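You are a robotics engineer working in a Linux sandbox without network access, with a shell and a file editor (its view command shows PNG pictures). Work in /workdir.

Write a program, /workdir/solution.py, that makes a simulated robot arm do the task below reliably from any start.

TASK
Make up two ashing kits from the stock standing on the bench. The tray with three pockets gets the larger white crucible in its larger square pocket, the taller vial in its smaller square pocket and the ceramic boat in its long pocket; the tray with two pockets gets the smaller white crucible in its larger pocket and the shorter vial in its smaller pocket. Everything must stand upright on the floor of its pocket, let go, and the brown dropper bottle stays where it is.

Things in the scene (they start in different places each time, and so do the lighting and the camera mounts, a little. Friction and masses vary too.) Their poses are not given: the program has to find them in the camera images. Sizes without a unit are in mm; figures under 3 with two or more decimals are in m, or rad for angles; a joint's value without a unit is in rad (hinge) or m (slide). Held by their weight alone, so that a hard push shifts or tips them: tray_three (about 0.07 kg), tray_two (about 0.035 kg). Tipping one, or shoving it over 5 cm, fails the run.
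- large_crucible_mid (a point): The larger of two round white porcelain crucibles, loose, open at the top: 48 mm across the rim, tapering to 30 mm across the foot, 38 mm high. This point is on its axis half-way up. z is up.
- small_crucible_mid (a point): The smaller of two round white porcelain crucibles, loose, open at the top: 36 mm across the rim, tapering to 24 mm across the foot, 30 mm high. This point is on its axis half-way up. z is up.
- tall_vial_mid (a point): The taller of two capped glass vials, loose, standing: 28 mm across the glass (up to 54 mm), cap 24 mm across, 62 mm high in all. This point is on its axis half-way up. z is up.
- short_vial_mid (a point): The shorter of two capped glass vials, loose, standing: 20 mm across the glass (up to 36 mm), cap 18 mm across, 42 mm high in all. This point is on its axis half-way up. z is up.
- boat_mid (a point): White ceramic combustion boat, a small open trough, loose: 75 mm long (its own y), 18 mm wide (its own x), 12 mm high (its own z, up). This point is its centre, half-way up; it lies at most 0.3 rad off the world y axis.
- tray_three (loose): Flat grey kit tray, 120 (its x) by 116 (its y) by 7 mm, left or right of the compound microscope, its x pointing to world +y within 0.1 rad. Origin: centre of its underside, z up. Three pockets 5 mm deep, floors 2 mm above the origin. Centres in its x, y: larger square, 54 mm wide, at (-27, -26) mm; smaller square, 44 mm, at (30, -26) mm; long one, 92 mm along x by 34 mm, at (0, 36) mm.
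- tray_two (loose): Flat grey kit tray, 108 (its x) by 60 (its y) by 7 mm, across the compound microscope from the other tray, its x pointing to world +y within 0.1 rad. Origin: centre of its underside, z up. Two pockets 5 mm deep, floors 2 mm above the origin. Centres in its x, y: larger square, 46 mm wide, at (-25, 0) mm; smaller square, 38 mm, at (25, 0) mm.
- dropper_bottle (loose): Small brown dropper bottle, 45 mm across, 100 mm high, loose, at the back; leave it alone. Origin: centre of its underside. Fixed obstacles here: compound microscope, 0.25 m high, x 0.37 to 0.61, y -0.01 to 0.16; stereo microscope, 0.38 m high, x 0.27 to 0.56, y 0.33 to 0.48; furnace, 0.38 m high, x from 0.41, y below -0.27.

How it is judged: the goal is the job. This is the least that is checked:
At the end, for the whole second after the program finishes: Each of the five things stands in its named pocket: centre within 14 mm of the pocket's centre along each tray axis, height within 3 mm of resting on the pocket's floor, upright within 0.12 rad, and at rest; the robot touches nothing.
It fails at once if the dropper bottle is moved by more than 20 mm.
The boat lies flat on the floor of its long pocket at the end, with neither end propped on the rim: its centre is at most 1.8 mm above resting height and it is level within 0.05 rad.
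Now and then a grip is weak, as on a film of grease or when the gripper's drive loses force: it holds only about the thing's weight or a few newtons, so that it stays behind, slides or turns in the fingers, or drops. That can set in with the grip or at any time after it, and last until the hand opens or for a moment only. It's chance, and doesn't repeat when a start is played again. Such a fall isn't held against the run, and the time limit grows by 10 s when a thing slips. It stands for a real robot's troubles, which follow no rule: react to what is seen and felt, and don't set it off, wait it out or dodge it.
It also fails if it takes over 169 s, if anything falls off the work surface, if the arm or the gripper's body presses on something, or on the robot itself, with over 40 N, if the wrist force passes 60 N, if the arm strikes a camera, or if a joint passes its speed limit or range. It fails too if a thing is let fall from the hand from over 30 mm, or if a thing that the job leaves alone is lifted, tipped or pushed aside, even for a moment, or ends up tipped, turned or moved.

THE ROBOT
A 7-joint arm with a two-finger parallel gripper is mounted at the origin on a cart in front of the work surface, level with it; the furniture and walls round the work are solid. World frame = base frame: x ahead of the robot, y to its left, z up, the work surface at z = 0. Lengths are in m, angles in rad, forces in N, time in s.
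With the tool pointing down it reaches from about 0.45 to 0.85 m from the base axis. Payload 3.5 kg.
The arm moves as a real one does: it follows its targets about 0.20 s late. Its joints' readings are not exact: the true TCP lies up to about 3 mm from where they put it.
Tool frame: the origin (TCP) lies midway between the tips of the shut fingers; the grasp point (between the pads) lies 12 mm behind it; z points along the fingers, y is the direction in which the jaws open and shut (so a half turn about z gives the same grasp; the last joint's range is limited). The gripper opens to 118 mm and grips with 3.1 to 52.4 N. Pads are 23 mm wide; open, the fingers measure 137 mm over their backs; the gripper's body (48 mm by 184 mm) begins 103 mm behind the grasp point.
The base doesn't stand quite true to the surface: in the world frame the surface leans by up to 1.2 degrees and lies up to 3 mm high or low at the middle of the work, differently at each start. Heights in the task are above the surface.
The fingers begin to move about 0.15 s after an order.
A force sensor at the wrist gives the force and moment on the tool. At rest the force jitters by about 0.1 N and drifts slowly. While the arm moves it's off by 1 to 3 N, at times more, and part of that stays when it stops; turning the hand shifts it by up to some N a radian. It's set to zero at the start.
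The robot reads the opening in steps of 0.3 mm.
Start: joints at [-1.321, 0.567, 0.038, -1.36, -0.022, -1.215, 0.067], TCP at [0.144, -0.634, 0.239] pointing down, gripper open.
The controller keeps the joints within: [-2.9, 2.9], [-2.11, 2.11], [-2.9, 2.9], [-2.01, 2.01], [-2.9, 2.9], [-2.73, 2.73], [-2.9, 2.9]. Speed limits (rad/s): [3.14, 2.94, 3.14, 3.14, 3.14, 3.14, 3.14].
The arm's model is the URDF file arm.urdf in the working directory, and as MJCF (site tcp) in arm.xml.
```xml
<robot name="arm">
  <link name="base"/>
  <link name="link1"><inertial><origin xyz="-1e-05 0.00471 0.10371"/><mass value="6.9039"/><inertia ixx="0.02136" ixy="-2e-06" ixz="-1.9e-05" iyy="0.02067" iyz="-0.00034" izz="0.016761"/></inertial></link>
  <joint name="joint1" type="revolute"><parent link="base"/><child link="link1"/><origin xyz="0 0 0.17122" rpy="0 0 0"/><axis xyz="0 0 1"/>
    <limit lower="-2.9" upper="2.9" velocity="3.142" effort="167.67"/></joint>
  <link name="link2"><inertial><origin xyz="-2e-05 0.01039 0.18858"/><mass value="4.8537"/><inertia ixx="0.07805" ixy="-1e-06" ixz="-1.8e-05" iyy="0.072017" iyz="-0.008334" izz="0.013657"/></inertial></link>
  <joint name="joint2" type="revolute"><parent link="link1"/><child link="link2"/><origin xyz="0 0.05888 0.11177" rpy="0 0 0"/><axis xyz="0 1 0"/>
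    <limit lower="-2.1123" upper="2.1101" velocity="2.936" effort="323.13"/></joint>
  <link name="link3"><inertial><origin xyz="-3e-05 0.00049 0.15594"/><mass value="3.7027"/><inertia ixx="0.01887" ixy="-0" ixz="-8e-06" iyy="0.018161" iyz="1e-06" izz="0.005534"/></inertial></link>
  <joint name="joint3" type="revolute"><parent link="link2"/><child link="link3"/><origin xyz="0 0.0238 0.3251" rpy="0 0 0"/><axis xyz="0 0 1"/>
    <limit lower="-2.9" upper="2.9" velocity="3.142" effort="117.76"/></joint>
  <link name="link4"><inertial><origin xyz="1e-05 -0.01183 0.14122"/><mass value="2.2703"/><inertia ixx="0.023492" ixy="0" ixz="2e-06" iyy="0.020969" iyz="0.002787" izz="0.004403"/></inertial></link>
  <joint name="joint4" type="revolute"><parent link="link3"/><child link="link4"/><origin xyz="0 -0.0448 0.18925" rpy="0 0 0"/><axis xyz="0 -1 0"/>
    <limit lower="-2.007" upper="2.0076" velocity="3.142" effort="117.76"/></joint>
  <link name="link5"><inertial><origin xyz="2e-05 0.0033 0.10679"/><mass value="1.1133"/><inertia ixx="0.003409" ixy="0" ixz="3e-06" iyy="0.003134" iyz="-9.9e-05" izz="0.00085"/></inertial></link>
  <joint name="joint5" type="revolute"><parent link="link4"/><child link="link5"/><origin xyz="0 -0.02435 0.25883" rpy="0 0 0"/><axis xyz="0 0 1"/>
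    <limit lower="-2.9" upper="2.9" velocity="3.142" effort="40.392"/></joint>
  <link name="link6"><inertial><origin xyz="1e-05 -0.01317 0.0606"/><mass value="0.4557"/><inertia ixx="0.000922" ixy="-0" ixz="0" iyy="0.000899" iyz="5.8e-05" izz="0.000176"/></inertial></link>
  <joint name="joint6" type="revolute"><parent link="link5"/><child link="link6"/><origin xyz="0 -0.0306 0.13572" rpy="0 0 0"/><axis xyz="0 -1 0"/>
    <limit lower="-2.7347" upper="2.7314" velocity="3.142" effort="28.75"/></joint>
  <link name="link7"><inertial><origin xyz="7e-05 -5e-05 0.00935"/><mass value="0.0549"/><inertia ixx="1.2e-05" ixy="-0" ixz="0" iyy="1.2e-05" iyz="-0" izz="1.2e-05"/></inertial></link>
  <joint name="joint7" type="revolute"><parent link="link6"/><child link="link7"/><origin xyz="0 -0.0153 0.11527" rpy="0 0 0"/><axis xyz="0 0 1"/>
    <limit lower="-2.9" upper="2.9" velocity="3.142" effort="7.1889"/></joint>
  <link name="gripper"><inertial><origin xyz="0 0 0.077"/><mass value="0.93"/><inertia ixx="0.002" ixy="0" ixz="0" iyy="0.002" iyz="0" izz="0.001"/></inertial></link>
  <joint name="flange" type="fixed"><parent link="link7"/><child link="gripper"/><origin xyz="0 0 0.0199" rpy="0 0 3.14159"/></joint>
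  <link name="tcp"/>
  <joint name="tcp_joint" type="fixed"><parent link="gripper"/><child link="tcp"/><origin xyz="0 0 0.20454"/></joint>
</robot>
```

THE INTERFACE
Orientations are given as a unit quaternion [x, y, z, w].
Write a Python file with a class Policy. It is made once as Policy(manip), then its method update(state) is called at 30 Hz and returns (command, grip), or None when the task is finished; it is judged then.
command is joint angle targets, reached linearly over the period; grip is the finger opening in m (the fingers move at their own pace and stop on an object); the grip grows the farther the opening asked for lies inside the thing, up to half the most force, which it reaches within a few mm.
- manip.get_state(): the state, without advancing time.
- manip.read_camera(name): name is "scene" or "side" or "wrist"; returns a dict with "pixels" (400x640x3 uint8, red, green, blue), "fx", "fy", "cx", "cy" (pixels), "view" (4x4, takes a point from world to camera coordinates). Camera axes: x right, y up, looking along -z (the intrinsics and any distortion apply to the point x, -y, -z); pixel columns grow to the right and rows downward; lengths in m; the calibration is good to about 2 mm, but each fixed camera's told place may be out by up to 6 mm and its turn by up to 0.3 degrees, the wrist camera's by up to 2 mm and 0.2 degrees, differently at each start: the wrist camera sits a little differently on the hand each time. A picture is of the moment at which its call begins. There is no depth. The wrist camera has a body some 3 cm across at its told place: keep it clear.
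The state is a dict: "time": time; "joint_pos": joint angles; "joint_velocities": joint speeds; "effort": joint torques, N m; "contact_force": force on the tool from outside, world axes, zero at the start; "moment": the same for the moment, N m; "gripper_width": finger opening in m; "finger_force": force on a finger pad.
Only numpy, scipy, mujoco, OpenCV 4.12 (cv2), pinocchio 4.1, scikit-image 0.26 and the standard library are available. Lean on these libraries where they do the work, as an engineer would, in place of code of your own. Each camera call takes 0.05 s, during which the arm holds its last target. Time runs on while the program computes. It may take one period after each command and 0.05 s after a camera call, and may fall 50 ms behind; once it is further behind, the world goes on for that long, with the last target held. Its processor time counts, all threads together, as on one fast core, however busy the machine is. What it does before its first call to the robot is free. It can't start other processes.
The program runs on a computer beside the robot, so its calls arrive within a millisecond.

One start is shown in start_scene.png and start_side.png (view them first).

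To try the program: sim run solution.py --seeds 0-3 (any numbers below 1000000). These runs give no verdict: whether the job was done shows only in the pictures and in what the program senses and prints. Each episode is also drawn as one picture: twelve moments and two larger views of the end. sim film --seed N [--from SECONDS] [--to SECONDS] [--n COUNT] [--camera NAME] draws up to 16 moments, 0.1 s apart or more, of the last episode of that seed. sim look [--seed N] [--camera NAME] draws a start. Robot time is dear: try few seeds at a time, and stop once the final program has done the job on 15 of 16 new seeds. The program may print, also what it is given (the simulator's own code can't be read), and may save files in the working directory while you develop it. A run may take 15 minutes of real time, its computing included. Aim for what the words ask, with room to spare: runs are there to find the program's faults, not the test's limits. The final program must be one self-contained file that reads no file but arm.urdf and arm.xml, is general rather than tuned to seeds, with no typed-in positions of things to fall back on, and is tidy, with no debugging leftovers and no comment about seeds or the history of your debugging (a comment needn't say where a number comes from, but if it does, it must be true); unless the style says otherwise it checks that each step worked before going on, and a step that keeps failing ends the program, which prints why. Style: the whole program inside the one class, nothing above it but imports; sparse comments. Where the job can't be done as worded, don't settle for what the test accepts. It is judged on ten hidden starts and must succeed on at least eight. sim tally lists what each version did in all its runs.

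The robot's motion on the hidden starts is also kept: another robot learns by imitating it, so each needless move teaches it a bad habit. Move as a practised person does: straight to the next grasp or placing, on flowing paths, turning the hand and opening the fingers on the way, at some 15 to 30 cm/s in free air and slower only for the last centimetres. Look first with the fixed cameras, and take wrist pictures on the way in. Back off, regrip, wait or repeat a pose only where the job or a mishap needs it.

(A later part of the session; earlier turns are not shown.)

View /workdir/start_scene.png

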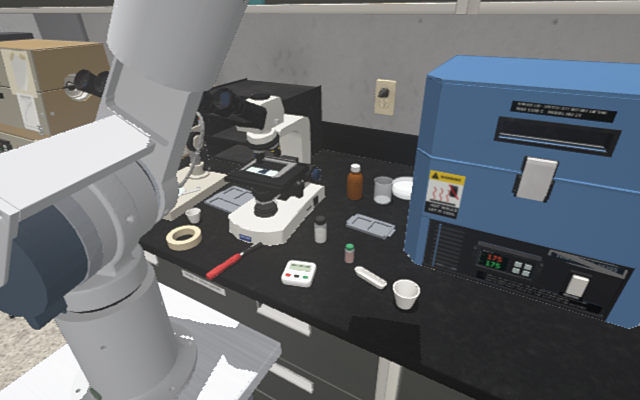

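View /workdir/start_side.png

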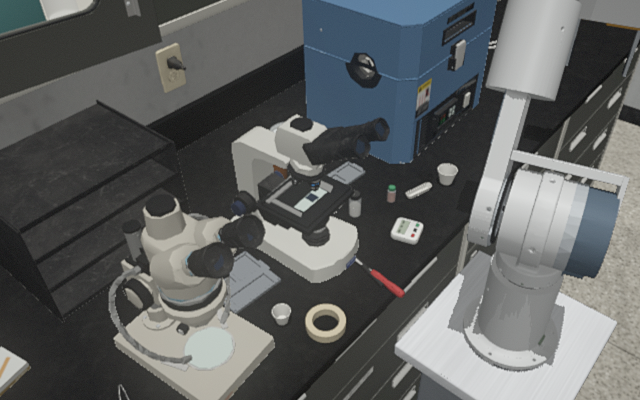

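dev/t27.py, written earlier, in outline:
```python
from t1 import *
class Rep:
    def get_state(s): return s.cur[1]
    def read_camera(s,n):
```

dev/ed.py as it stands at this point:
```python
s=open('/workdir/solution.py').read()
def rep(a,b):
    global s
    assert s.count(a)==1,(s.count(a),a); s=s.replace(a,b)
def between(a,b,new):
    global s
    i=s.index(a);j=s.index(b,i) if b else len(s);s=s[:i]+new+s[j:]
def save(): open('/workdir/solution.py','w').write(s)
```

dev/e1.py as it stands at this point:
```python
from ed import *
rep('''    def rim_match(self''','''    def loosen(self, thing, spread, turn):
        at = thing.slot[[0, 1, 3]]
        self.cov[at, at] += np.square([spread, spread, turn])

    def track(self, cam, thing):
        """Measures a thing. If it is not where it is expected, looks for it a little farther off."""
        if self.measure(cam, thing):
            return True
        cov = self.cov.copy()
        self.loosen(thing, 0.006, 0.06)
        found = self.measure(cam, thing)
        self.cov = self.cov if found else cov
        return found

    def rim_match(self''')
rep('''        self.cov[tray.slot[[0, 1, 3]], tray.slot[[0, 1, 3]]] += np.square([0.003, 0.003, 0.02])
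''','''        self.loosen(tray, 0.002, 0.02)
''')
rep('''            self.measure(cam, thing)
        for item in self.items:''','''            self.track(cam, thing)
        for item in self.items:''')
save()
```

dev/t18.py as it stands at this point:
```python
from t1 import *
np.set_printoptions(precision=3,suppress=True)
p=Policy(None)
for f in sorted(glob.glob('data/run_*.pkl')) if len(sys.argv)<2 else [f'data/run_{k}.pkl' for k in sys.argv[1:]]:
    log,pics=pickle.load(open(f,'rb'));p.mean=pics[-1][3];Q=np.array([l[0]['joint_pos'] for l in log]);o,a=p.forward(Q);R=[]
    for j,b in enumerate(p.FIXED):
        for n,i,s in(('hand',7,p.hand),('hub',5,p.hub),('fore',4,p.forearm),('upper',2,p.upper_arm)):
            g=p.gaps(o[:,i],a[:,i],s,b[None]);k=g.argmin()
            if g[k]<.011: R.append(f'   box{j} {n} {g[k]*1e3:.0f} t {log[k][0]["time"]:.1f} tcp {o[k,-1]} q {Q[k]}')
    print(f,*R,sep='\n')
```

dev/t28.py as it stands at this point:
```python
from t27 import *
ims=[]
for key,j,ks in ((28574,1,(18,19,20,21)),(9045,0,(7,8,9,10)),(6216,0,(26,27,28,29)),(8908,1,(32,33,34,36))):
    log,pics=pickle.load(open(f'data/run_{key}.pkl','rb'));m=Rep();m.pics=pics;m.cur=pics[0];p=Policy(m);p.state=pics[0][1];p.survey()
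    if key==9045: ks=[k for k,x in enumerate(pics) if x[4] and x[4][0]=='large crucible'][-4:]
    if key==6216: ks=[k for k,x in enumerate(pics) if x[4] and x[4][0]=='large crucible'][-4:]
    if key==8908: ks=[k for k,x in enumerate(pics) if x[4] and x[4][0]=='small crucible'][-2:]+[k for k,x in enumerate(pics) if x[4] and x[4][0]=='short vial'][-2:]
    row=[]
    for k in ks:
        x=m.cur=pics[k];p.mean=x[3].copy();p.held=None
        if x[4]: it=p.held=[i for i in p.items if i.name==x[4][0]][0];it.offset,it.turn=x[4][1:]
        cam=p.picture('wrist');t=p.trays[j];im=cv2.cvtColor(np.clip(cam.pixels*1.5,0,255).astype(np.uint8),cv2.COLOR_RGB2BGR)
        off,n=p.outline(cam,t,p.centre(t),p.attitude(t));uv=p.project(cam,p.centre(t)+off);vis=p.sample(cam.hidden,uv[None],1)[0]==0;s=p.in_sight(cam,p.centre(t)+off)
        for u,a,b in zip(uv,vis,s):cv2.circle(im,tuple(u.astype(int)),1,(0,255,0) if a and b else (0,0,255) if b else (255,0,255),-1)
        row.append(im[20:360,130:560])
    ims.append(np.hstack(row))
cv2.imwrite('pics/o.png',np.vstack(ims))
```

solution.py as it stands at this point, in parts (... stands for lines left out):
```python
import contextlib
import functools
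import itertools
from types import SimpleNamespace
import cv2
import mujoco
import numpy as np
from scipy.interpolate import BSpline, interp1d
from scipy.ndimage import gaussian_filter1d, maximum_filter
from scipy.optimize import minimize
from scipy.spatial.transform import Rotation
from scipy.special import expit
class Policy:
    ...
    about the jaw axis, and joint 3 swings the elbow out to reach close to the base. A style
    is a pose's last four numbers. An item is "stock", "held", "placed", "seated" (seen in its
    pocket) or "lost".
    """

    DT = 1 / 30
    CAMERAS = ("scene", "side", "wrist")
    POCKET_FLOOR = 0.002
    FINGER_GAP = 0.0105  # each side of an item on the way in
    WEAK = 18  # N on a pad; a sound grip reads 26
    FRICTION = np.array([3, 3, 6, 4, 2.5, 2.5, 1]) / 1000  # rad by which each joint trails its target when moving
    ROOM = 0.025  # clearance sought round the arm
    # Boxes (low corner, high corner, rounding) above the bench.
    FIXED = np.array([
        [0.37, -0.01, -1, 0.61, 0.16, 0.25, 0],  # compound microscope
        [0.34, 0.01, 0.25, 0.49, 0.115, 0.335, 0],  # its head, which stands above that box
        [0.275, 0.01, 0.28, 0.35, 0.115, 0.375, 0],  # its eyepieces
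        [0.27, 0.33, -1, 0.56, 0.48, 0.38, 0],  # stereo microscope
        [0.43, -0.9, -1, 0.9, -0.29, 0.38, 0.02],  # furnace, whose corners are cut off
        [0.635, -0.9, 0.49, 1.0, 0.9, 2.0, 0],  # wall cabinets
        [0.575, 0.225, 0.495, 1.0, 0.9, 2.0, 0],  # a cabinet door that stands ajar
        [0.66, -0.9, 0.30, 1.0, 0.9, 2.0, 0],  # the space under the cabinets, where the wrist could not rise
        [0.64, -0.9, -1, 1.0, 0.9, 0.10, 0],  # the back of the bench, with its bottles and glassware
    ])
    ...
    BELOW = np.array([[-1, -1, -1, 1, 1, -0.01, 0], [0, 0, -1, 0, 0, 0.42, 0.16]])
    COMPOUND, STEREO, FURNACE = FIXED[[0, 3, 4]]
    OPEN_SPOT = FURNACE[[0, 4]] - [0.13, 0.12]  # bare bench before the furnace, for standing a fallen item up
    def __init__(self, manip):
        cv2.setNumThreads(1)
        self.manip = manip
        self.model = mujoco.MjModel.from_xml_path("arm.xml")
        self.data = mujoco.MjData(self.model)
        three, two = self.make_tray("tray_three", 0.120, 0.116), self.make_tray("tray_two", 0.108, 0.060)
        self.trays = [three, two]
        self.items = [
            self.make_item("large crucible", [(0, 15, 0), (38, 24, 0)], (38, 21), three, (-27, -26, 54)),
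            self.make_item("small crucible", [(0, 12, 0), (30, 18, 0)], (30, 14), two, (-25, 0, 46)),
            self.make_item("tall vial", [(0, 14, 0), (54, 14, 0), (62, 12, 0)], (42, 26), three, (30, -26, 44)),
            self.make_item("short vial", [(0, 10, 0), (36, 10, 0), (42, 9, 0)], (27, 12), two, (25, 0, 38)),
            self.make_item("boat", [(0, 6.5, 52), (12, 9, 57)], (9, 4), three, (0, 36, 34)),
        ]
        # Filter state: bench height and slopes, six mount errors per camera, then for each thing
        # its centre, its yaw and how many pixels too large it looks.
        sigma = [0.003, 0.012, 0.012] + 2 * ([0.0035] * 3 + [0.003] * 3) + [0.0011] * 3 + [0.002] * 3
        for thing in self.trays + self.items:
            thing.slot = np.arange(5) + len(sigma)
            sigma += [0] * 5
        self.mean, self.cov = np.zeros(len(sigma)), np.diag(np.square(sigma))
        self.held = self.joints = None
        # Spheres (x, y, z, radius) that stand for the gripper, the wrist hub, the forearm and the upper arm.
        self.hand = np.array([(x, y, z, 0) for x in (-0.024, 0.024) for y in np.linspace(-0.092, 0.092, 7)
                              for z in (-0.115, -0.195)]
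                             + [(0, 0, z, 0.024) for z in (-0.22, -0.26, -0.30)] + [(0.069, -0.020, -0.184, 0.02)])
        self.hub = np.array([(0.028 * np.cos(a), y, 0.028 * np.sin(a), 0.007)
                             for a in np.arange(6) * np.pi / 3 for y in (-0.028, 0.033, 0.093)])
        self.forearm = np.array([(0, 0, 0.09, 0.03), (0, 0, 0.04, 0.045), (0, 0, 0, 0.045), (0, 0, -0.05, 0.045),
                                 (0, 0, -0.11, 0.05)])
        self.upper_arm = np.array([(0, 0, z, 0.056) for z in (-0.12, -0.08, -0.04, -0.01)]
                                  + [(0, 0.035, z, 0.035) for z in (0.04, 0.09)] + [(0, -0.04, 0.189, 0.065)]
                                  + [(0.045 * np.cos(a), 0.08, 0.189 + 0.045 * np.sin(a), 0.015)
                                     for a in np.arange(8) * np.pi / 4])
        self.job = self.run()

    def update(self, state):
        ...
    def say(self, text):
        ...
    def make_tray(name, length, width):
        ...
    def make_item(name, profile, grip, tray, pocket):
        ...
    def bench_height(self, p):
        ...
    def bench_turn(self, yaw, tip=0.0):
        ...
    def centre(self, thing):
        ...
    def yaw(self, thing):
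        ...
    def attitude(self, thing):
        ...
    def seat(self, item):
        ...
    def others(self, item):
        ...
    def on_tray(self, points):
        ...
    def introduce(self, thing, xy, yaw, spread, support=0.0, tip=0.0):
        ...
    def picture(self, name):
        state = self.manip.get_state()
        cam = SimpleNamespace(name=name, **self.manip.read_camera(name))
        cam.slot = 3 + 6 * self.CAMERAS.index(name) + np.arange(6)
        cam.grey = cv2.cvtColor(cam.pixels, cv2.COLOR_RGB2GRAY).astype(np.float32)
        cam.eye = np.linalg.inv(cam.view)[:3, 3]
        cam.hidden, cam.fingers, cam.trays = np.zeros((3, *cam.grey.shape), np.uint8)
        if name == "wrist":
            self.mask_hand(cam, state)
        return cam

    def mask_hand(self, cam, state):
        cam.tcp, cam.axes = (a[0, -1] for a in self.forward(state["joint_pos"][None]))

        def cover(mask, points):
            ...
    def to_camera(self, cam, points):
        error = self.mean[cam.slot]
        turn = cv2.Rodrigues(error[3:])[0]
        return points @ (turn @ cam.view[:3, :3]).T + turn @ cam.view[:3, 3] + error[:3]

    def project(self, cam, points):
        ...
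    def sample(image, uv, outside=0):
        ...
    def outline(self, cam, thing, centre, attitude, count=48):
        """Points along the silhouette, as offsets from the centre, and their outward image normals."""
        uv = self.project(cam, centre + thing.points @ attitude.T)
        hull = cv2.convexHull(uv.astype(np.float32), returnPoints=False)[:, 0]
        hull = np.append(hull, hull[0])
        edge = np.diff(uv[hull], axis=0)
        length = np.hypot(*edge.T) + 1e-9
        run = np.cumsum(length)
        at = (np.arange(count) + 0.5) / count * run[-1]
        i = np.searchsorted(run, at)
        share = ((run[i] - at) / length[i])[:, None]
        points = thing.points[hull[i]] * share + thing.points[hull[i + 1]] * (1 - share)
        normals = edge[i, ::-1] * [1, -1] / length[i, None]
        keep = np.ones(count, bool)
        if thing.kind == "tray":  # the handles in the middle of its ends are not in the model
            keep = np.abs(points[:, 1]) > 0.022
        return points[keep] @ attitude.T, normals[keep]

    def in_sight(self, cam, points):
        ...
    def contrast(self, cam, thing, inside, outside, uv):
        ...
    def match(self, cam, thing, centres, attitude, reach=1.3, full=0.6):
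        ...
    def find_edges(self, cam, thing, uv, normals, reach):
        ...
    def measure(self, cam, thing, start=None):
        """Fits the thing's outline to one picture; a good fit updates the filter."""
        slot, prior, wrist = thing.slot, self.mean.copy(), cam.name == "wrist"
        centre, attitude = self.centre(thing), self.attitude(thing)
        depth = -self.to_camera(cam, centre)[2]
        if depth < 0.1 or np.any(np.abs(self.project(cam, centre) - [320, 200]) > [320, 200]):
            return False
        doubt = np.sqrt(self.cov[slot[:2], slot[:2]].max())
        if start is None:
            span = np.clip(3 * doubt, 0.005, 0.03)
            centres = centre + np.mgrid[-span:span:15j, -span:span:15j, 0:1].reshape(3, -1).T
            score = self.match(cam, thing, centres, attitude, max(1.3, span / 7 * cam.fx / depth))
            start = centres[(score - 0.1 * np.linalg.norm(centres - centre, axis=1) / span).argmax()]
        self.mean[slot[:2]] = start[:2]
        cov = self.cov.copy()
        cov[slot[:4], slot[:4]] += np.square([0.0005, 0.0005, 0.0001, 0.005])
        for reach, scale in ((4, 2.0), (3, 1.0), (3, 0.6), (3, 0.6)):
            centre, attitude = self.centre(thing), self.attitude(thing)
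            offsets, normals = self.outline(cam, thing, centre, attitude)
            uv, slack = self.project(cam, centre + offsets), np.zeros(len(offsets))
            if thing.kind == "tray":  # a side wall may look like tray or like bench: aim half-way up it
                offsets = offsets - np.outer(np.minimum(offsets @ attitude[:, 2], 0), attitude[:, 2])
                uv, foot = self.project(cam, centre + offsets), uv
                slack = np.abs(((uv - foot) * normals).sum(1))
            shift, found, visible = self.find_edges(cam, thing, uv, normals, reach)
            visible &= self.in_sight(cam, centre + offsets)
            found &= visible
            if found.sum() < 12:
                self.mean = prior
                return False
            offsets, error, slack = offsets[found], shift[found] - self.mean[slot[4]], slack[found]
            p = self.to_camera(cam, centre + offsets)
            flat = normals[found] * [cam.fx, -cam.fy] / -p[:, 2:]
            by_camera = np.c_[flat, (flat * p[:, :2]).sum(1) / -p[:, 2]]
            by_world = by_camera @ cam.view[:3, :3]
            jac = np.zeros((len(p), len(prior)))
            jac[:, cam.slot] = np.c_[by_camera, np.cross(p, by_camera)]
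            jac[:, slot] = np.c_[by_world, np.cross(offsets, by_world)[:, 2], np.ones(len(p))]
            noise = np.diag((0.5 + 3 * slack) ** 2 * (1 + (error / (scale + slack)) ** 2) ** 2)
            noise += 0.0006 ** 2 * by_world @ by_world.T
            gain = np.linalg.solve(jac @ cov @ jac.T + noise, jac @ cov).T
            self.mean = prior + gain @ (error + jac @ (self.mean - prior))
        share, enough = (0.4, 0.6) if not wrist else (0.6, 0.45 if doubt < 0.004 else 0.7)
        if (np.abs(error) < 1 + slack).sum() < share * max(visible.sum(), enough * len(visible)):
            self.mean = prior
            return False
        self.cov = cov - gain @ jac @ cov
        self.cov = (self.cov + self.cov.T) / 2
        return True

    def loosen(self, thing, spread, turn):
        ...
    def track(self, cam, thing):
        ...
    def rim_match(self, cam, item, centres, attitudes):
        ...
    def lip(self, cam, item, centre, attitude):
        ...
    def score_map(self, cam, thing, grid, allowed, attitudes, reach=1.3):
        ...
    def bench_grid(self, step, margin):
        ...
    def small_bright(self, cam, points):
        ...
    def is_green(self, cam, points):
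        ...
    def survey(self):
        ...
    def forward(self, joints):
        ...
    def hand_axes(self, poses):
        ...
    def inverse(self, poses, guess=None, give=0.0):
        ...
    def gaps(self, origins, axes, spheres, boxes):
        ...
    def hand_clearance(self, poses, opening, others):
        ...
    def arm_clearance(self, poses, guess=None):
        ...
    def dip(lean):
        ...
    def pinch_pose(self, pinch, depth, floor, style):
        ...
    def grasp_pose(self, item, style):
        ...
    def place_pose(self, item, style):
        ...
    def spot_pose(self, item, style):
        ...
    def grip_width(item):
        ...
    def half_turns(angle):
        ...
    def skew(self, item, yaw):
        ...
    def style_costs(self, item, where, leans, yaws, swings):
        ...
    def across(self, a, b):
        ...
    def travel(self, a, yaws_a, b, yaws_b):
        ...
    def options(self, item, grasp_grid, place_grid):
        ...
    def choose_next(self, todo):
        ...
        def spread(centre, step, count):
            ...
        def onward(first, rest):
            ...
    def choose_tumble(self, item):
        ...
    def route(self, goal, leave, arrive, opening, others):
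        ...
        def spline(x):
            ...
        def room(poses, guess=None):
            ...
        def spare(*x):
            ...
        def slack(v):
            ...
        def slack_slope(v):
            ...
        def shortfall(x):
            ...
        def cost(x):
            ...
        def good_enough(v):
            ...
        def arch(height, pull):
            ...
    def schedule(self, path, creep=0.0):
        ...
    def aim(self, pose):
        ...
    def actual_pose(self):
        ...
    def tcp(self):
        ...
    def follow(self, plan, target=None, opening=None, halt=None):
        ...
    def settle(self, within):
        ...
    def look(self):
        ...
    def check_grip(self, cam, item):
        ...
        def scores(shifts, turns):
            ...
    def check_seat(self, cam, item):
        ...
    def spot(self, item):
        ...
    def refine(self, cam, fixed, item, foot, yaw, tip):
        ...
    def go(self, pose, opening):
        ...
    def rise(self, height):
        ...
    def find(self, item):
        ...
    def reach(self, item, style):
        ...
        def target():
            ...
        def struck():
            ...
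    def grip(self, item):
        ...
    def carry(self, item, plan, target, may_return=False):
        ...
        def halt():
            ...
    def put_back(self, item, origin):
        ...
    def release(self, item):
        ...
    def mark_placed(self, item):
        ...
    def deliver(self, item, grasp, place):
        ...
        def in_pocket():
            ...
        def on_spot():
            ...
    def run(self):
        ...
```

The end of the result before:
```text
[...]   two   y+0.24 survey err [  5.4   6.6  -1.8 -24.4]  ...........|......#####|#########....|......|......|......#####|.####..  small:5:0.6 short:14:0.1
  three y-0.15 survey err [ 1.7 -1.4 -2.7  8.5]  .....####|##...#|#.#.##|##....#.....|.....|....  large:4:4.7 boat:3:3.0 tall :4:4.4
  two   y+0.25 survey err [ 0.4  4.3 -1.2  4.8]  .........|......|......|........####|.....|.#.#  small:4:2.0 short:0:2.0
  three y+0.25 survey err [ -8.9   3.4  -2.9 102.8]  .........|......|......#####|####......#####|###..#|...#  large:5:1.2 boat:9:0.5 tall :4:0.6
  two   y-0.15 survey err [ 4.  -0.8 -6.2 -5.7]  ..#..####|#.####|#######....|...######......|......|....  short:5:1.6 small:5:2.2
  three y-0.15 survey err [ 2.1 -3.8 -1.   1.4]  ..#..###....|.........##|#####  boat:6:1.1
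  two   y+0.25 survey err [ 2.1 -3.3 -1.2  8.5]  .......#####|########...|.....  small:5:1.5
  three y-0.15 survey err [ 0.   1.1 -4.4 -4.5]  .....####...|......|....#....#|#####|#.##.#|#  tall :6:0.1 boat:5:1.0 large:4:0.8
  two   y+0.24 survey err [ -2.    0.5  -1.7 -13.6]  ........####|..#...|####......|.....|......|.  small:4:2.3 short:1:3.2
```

```bash
cd /workdir && cat > dev/t29.py <<'EOF'
from t27 import *
def draw(p,cam,t,im,col):
    off,n=p.outline(cam,t,p.centre(t),p.attitude(t));uv=p.project(cam,p.centre(t)+off)
    for u in uv:cv2.circle(im,tuple((u*16).astype(int)),20,col,-1,cv2.LINE_AA,4)
    return uv.mean(0)
def go2(f):
    ims=[];old=Policy.track
    def track(p,cam,t):
        b=p.mean.copy();im=cv2.cvtColor(np.clip(cam.pixels*1.2,0,255).astype(np.uint8),cv2.COLOR_RGB2BGR)
        ok=old(p,cam,t);d=(p.mean-b)[t.slot[:4]]
        if ok and np.abs(d[:2]).max()>.0025 and getattr(t,'seen',0)+(t.kind=='tray'):
            a=p.mean;p.mean=b;draw(p,cam,t,im,(0,0,255));p.mean=a;c=draw(p,cam,t,im,(0,255,0)).astype(int)
            im=cv2.getRectSubPix(im,(270,250),tuple(map(float,c)));cv2.putText(im,f"{f[9:-4]} {(d*1e3).round(0)}",(2,12),0,.4,(0,255,255));ims.append((getattr(t,'seen',0),im))
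        t.seen=getattr(t,'seen',0)+ok
        return ok
    Policy.track=track;go(f);Policy.track=old
    return ims
from multiprocessing import Pool
ims=[i for o in Pool(4).map(go2,sorted(glob.glob('data/run_*.pkl'))) for s,i in o if s>=int(sys.argv[1])][:36]
print(len(ims));ims+=[ims[0]*0]*(-len(ims)%6)
cv2.imwrite('pics/o.png',np.vstack([np.hstack(ims[i:i+6]) for i in range(0,len(ims),6)]))
EOF
OMP_NUM_THREADS=1 python3 dev/t29.py 1
```

View /workdir/pics/o.png

```text
36
```

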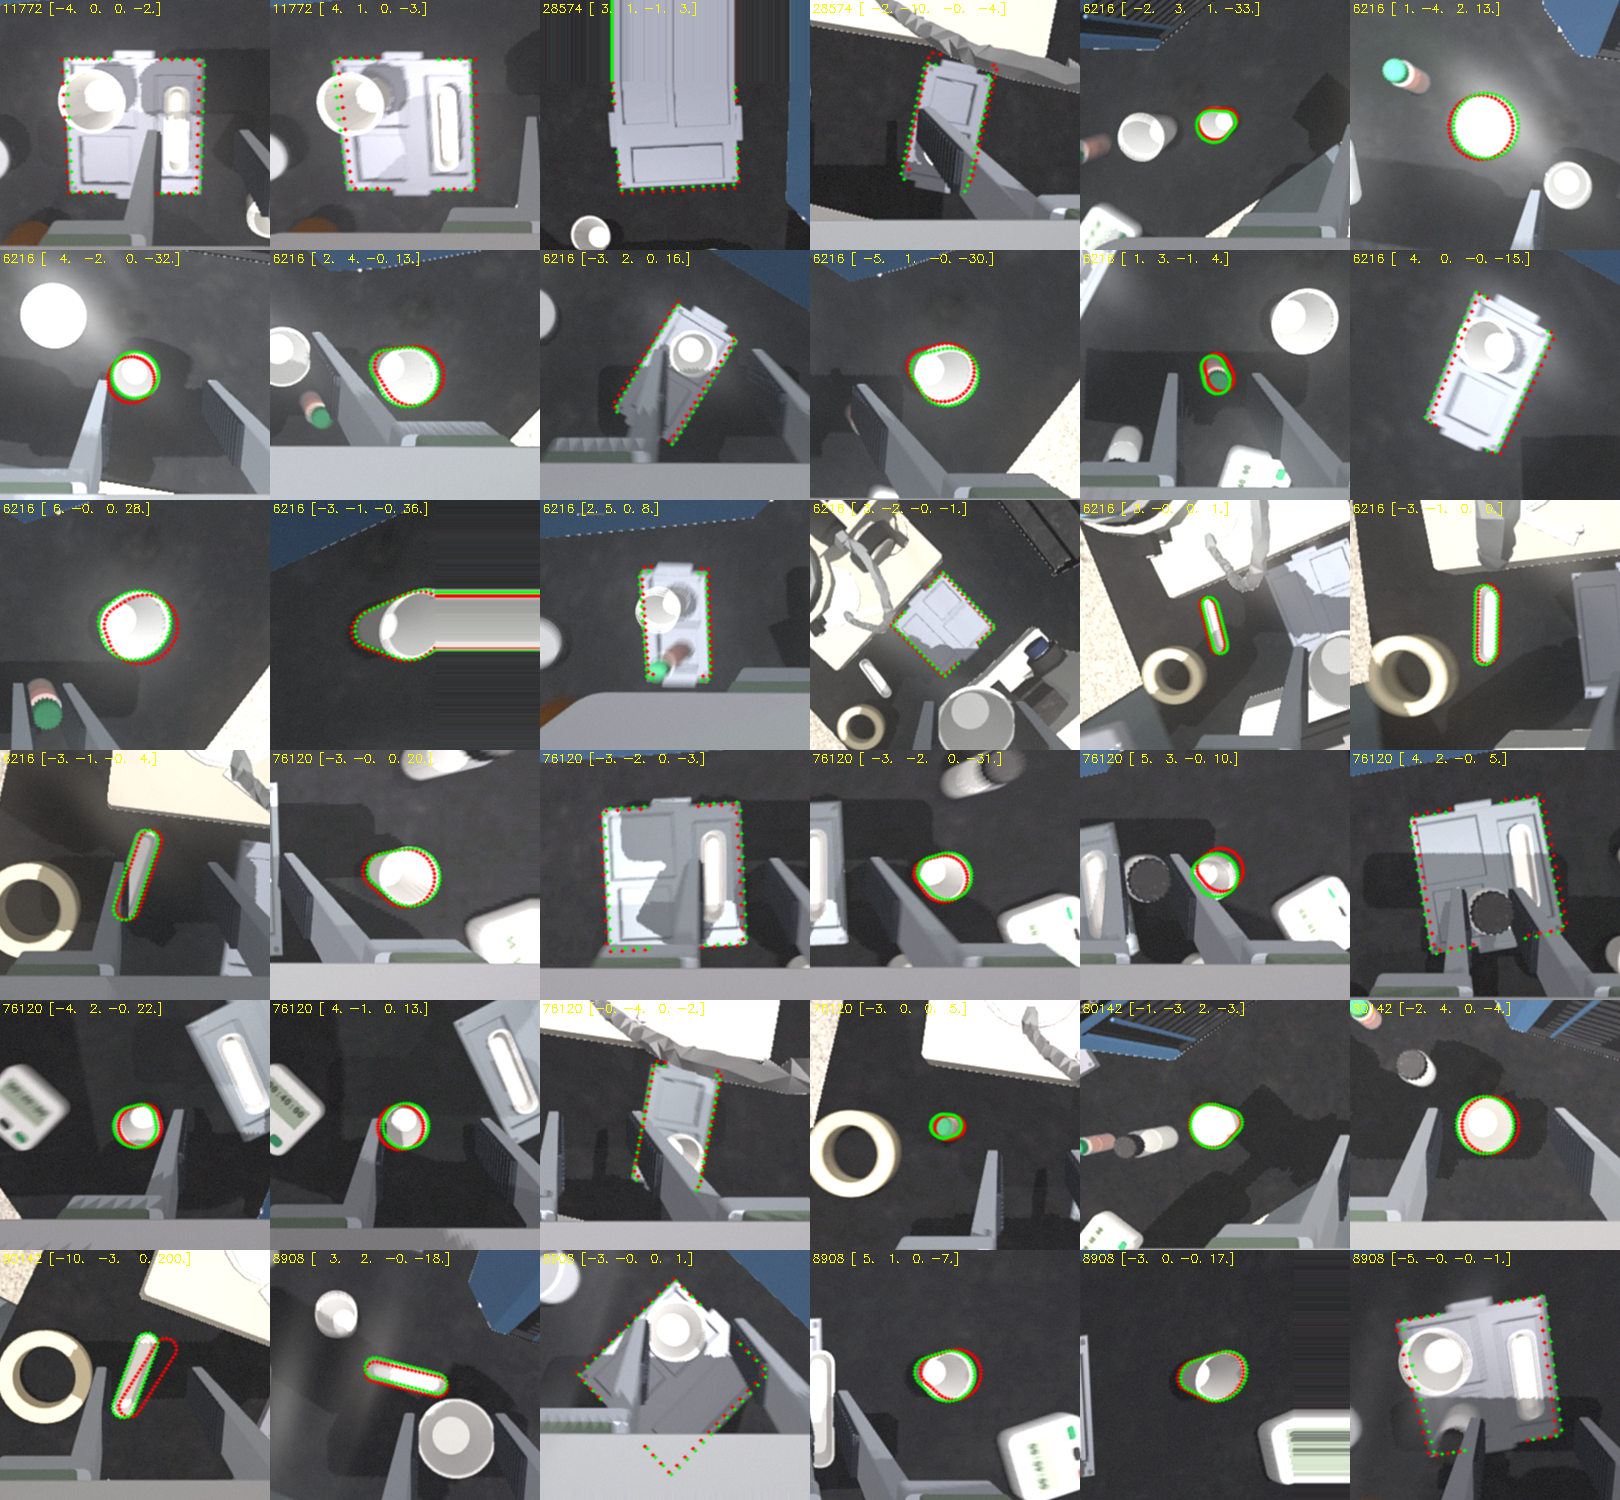

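```bash
cd /workdir && cat > dev/t30.py <<'EOF'
from t27 import *
def go3(f):
    log,pics=pickle.load(open(f,'rb'));m=Rep();m.pics=pics;m.cur=pics[0];p=Policy(m);p.state=pics[0][1];p.survey()
    M=pics[-4][3];R=[];gone=set()
    for k,x in enumerate(pics[2:-3]):
        if x[0]!='wrist': continue
        m.cur=x;p.held=None
        if x[4]:
            it=p.held=[i for i in p.items if i.name==x[4][0]][0];it.offset,it.turn=x[4][1:];gone.add(it.name)
        for n,t in enumerate(p.trays+p.items):
            if t.name in gone: continue
            p.mean=x[3].copy();p.mean[:21]=M[:21];p.mean[t.slot[2]]=p.bench_height(p.centre(t))+t.height/2
            cam=p.picture('wrist');p.cov[:]=0;p.loosen(t,.006,.03);p.cov[t.slot[4],t.slot[4]]=.3
            if not p.measure(cam,t) or np.sqrt(p.cov[t.slot[:2],t.slot[:2]].max())>.0012:continue
            q,v=x[1]['joint_pos'],x[1]['joint_velocities'];o,a=p.forward(np.array([q,q+.01*v]));c=p.centre(t).copy()
            l=(c-o[0,-1])@a[0,-1];e=(cam.eye-o[0,-1])@a[0,-1];c2=o[1,-1]+a[1,-1]@l;e2=o[1,-1]+a[1,-1]@e;c2=e2+(c2-e2)*(c[2]-e2[2])/(c2[2]-e2[2])
            R.append([n,*c[:2],*(c2-c)[:2]/.01,*cam.axes[:2,0],*(c-cam.eye),*np.tanh(v/.05),x[1]['time']])
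    R=np.array(R);N=len(R)
    ids=np.unique(R[:,0]);E=np.kron((R[:,:1]==ids).astype(float),np.eye(2));y=R[:,1:3].ravel()*1e3
    def fit(*c):
        A=np.column_stack([E,*c]);w=np.ones(len(y))
        for _ in range(5):
            s=np.linalg.lstsq(A*w[:,None],y*w,rcond=None)[0];r=y-A@s;w=1/np.sqrt(1+(r/2)**2)
        return s[E.shape[1]:].round(1),np.sqrt(np.mean(np.minimum(r**2,25))).round(2)
    V=R[:,3:5].ravel();X=R[:,5:7].ravel();Y=(R[:,5:7][:,::-1]*[-1,1]).ravel()
    return f"{f[9:-4]:6s} n {N} none {fit()[1]} tau(ms) {fit(V)} mount {fit(X,Y)} both {fit(V,X,Y)}"
from multiprocessing import Pool
for o in Pool(4).map(go3,sorted(glob.glob('data/run_*.pkl'))):print(o)
EOF
OMP_NUM_THREADS=1 python3 dev/t30.py
```

```text
11772  n 26 none 1.15 tau(ms) (array([9.4]), np.float64(0.66)) mount (array([-0.3, -0.8]), np.float64(1.12)) both (array([10. , -0.5, -0.9]), np.float64(0.51))
28574  n 74 none 0.65 tau(ms) (array([2.9]), np.float64(0.49)) mount (array([ 0.6, -0.3]), np.float64(0.6)) both (array([ 2.8,  0.4, -0.3]), np.float64(0.45))
29600  n 80 none 0.6 tau(ms) (array([-0.1]), np.float64(0.6)) mount (array([ 0.2, -0.2]), np.float64(0.58)) both (array([-0.3,  0.2, -0.2]), np.float64(0.58))
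30752  n 41 none 0.42 tau(ms) (array([0.4]), np.float64(0.41)) mount (array([-0.4, -0.4]), np.float64(0.39)) both (array([-0.1, -0.4, -0.4]), np.float64(0.39))
31102  n 76 none 0.49 tau(ms) (array([0.1]), np.float64(0.49)) mount (array([ 0.1, -0.2]), np.float64(0.49)) both (array([ 0.2,  0.1, -0.2]), np.float64(0.48))
3561   n 120 none 0.63 tau(ms) (array([0.4]), np.float64(0.62)) mount (array([ 0.5, -0.3]), np.float64(0.58)) both (array([ 0.3,  0.5, -0.3]), np.float64(0.58))
49635  n 94 none 0.38 tau(ms) (array([0.]), np.float64(0.38)) mount (array([0.1, 0.2]), np.float64(0.37)) both (array([-0.1,  0.1,  0.2]), np.float64(0.37))
53860  n 31 none 0.29 tau(ms) (array([-0.4]), np.float64(0.29)) mount (array([-0. , -0.6]), np.float64(0.26)) both (array([-1.4, -0.2, -0.8]), np.float64(0.24))
56970  n 76 none 0.37 tau(ms) (array([-0.1]), np.float64(0.37)) mount (array([0.2, 0.1]), np.float64(0.36)) both (array([-0.1,  0.2,  0.1]), np.float64(0.36))
6216   n 70 none 1.29 tau(ms) (array([8.3]), np.float64(0.85)) mount (array([ 0.4, -0.8]), np.float64(1.26)) both (array([ 9.1,  0.4, -1.3]), np.float64(0.73))
76120  n 64 none 1.36 tau(ms) (array([10.6]), np.float64(0.77)) mount (array([ 0.4, -0.4]), np.float64(1.33)) both (array([10.7, -0.2, -0.2]), np.float64(0.76))
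80142  n 117 none 0.75 tau(ms) (array([-0.2]), np.float64(0.75)) mount (array([-0.1,  0.2]), np.float64(0.74)) both (array([-0.3, -0.2,  0.2]), np.float64(0.74))
8908   n 51 none 1.39 tau(ms) (array([9.5]), np.float64(0.77)) mount (array([0.9, 0.1]), np.float64(1.34)) both (array([ 9.5,  0.1, -0.1]), np.float64(0.77))
9045   n 96 none 0.92 tau(ms) (array([5.2]), np.float64(0.6)) mount (array([ 0.2, -0.3]), np.float64(0.91)) both (array([ 5.2,  0. , -0.3]), np.float64(0.58))
92035  n 65 none 0.54 tau(ms) (array([2.1]), np.float64(0.46)) mount (array([ 0. , -0.2]), np.float64(0.53)) both (array([ 3.1,  0.4, -0.5]), np.float64(0.39))
97925  n 48 none 1.25 tau(ms) (array([8.4]), np.float64(0.81)) mount (array([-0.4,  0.2]), np.float64(1.23)) both (array([ 9.2, -0.1, -0.9]), np.float64(0.76))
```

```bash
cd /workdir && cat > dev/e1.py <<'EOF'
from ed import *
rep('''        # Filter state: bench height and slopes, six mount errors per camera, then for each thing
        # its centre, its yaw and how many pixels too large it looks.
        sigma = [0.003, 0.012, 0.012] + 2 * ([0.0035] * 3 + [0.003] * 3) + [0.0011] * 3 + [0.002] * 3
''','''        # Filter state: bench height and slopes, six mount errors per camera, the time by which blur makes a wrist
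        # picture lag, then for each thing its centre, its yaw and how many pixels too large it looks.
        sigma = [0.003, 0.012, 0.012] + 2 * ([0.0035] * 3 + [0.003] * 3) + [0.0011] * 3 + [0.002] * 3 + [0.004]
''')
rep('''        self.held = self.joints = None
''','''        self.mean[self.LAG] = 0.004
        self.held = self.joints = None
''')
rep('''    POCKET_FLOOR = 0.002
''','''    LAG = 21  # place of the picture lag in the filter state
    POCKET_FLOOR = 0.002
''')
rep('''        if name == "wrist":
            self.mask_hand(cam, state)
        return cam

    def mask_hand(self, cam, state):
        cam.tcp, cam.axes = (a[0, -1] for a in self.forward(state["joint_pos"][None]))

''','''        cam.drift = np.zeros(6)
        if name == "wrist":
            self.note_motion(cam, state)
            self.mask_hand(cam, state)
        return cam

    def note_motion(self, cam, state):
        """Where the hand was in the picture, and how the view shifts and turns for each second of lag."""
        past = state["joint_pos"] - np.outer([0, 0.01, self.mean[self.LAG]], state["joint_velocities"])
        origins, axes = (a[:, -1] for a in self.forward(past))
        cam.tcp, cam.axes = origins[2], axes[2]
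        turn = axes[0] @ axes[1].T
        shift = origins[0] + turn @ (cam.eye - origins[1]) - cam.eye
        cam.drift = (np.array([shift, Rotation.from_matrix(turn).as_rotvec()]) @ cam.view[:3, :3].T).ravel() / 0.01

    def mask_hand(self, cam, state):
''')
rep('''        error = self.mean[cam.slot]
''','''        error = self.mean[cam.slot] + self.mean[self.LAG] * cam.drift
''')
rep('''            jac[:, slot] = np.c_[by_world''','''            jac[:, self.LAG] = jac[:, cam.slot] @ cam.drift
            jac[:, slot] = np.c_[by_world''')
rep('''        uv = self.project(cam, centre + thing.points @ attitude.T)
        hull =''','''        count *= 3 if thing.kind == "tray" else 1
        uv = self.project(cam, centre + thing.points @ attitude.T)
        hull =''')
rep('''        if thing.kind == "tray":  # the handles in the middle of its ends are not in the model
            keep = np.abs(points[:, 1]) > 0.022
''','''        if thing.kind == "tray":  # the handles on its ends are left out; the short edges beside them count threefold
            keep = np.where(np.abs(points[:, 1]) < 0.029, np.abs(points[:, 1]) > 0.02, np.arange(count) % 3 == 0)
''')
save()
EOF
python3 dev/e1.py; awk 'length>120' solution.py; sed -i "s/out=\[f\]/out=[f]/; s/    return '\\\\n'.join(out)/    out[-1]+=f' lag {p.mean[21]*1e3:.1f}';return '\\\\n'.join(out)/" dev/t27.py; export OMP_NUM_THREADS=1; python3 dev/t27.py | sed 's/sd \[[^]]*\]//' 
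```

```text
data/run_11772.pkl
  three y-0.15 survey err [ 2.7 -2.9 -1.8 -0.6]  ..#..####|######|#####  large:5:0.1 boat:6:1.0
  two   y+0.25 survey err [ 3.4 -0.2 -2.  -1.1]  .........|......|.....   lag 6.6
data/run_28574.pkl
  three y-0.16 survey err [ 1.7 -0.8 -2.6 -2.5]  ..#..###|####........|.......#####|.#####|###..####...|..  tall :4:1.2 large:9:1.1 boat:5:0.7
  two   y+0.25 survey err [ -0.9   0.9  -1.9 -14.2]  ........|.......#####|#########...|......|.......#####|#.  small:5:0.6 short:14:0.2 lag 3.3
data/run_29600.pkl
  three y-0.16 survey err [ 0.5 -0.6 -1.8 -5.8]  ..#..#####|######|######|##.#####...|......|.  large:6:0.4 tall :6:0.7 boat:6:0.6
  two   y+0.25 survey err [-0.6  1.2 -0.1 -5.8]  ..........|......|......|......#####|#.####|#  short:5:0.2 small:5:0.3 lag 0.4
data/run_30752.pkl
  three y-0.16 survey err [1.4 3.4 0.1 9.4]  ......####|#####......  boat:4:0.4
  two   y+0.24 survey err [ 0.1  2.4  0.6 -0. ]  ..........|......#####   lag 0.5
data/run_31102.pkl
  three y+0.24 survey err [ 4.9  2.1 -0.8  5.2]  .......#####|#######|####........|......|.......###.|.  tall :5:0.5 large:7:0.4 boat:7:0.0
  two   y-0.16 survey err [ 6.2  0.4 -4.1 -2.2]  ..#.#####...|.......|...##..#####|######|########...|.  small:13:0.6 short:6:0.4 lag 0.4
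data/run_3561.pkl
  three y+0.25 survey err [ 2.7  2.5 -4.1 -0.6]  .....|.....#####|#.######...|....|....|.......###.|#####......#####|#  tall :0:2.5 tall :5:0.8 boat:10:1.4 large:10:0.1
  two   y-0.15 survey err [ 3.4  1.5 -3.2  7.1]  ..#..|######....|......#####|####|####|##.#####...|...##########...|.  short:12:1.2 small:4:1.5 small:4:1.3 lag 0.0
data/run_49635.pkl
  three y+0.25 survey err [ 1.2  4.4 -0.   0.9]  .......#####|####......####.|#######...|....|............|........|......  large:5:1.1 boat:8:1.0
  two   y-0.16 survey err [ 2.3  4.2 -2.8  8.5]  ..#..###....|...##..##......|.....#####|##..|..........##|....####|##.###  short:13:0.5 small:2:0.2 small:2:2.3 small:4:0.3 lag 0.1
data/run_53860.pkl
  three y+0.24 survey err [-1.1  0.5 -2.2  6.5]  .......#####|#  boat:5:0.2
  two   y-0.15 survey err [-1.4  2.  -3.   3.6]  .....####...|.   lag -0.0
data/run_56970.pkl
  three y-0.16 survey err [ 2.2  1.  -2.9  2. ]  .....###....|.....|....#####|######|####..####.|.  boat:8:0.7 tall :6:0.5 large:8:0.0
  two   y+0.25 survey err [-0.1  1.8 -2.2 -4.4]  ........###.|.####|####.....|......|...........|.  short:3:0.8 small:4:0.9 lag -0.1
data/run_6216.pkl
  three y+0.25 survey err [ 1.1 -0.7 -1.3 -3.2]  .........|.......|........####|#####......#####|##..#.|#.  large:4:0.9 tall :10:0.4 boat:3:0.2
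  two   y-0.17 survey err [ 5.5  2.2 -2.5 11.9]  .....####|#######|##.####.#...|................|......|..  small:4:4.5 short:7:5.2 lag 9.4
data/run_76120.pkl
  three y-0.16 survey err [ 5.3 -2.8 -3.5  0.2]  .....#####|##....#|##.#..##|######.....|......|..  boat:5:2.6 tall :3:2.7 large:5:1.6
  two   y+0.26 survey err [ 8.4 -0.9 -4.3 -2.3]  ..........|.......|........|......#####|####.#|##  small:5:0.8 short:5:0.3 lag 9.3
data/run_80142.pkl
  three y-0.16 survey err [ 5.9  3.2 -3.7 -2.3]  ..#.#..####|########...|............#|######|######|######.....|.....##  large:6:0.6 boat:9:1.0 tall :6:0.8 large:6:0.9
  two   y+0.24 survey err [ 5.1  6.2 -1.7 -6.9]  ...........|......#####|##########...|......|......|......#####|#####..  small:5:0.6 short:15:0.1 lag 0.1
data/run_8908.pkl
  three y-0.16 survey err [ 0.9  2.1 -1.9  7.2]  .....####|#..###|####.#|####.##.....|.....|....  large:4:1.7 boat:4:0.6 tall :5:0.9
  two   y+0.25 survey err [ 6.1 -2.1 -3.2  0.3]  .........|......|......|........####|.###.|####  small:4:1.1 short:3:1.3 lag 6.6
data/run_9045.pkl
  three y+0.25 survey err [-2.2  4.  -2.7  1.6]  .........|......|......#####|####......#####|####.#|...#  large:5:1.1 boat:9:0.5 tall :5:0.3
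  two   y-0.15 survey err [  5.1   0.1  -5.6 -10.7]  ..#..####|######|#######....|...######......|......|....  short:5:1.3 small:6:0.9 lag 6.4
data/run_92035.pkl
  three y-0.15 survey err [ 2.6 -3.9 -0.8  3. ]  ..#..###....|.........##|#####  boat:6:0.6
  two   y+0.25 survey err [ 2.9 -4.2 -0.9  2.9]  .......#####|########...|.....  small:5:1.6 lag 3.3
data/run_97925.pkl
  three y-0.15 survey err [ -0.6  -1.4  -3.3 -17.2]  .....####...|......|.........#|#.###|#.##.#|#  tall :5:0.6 boat:4:1.3 large:4:0.9
  two   y+0.24 survey err [  0.   -0.9  -2.6 -19.1]  ........####|#.##.#|####......|.....|......|.  small:4:0.7 short:4:0.6 lag 11.9
```

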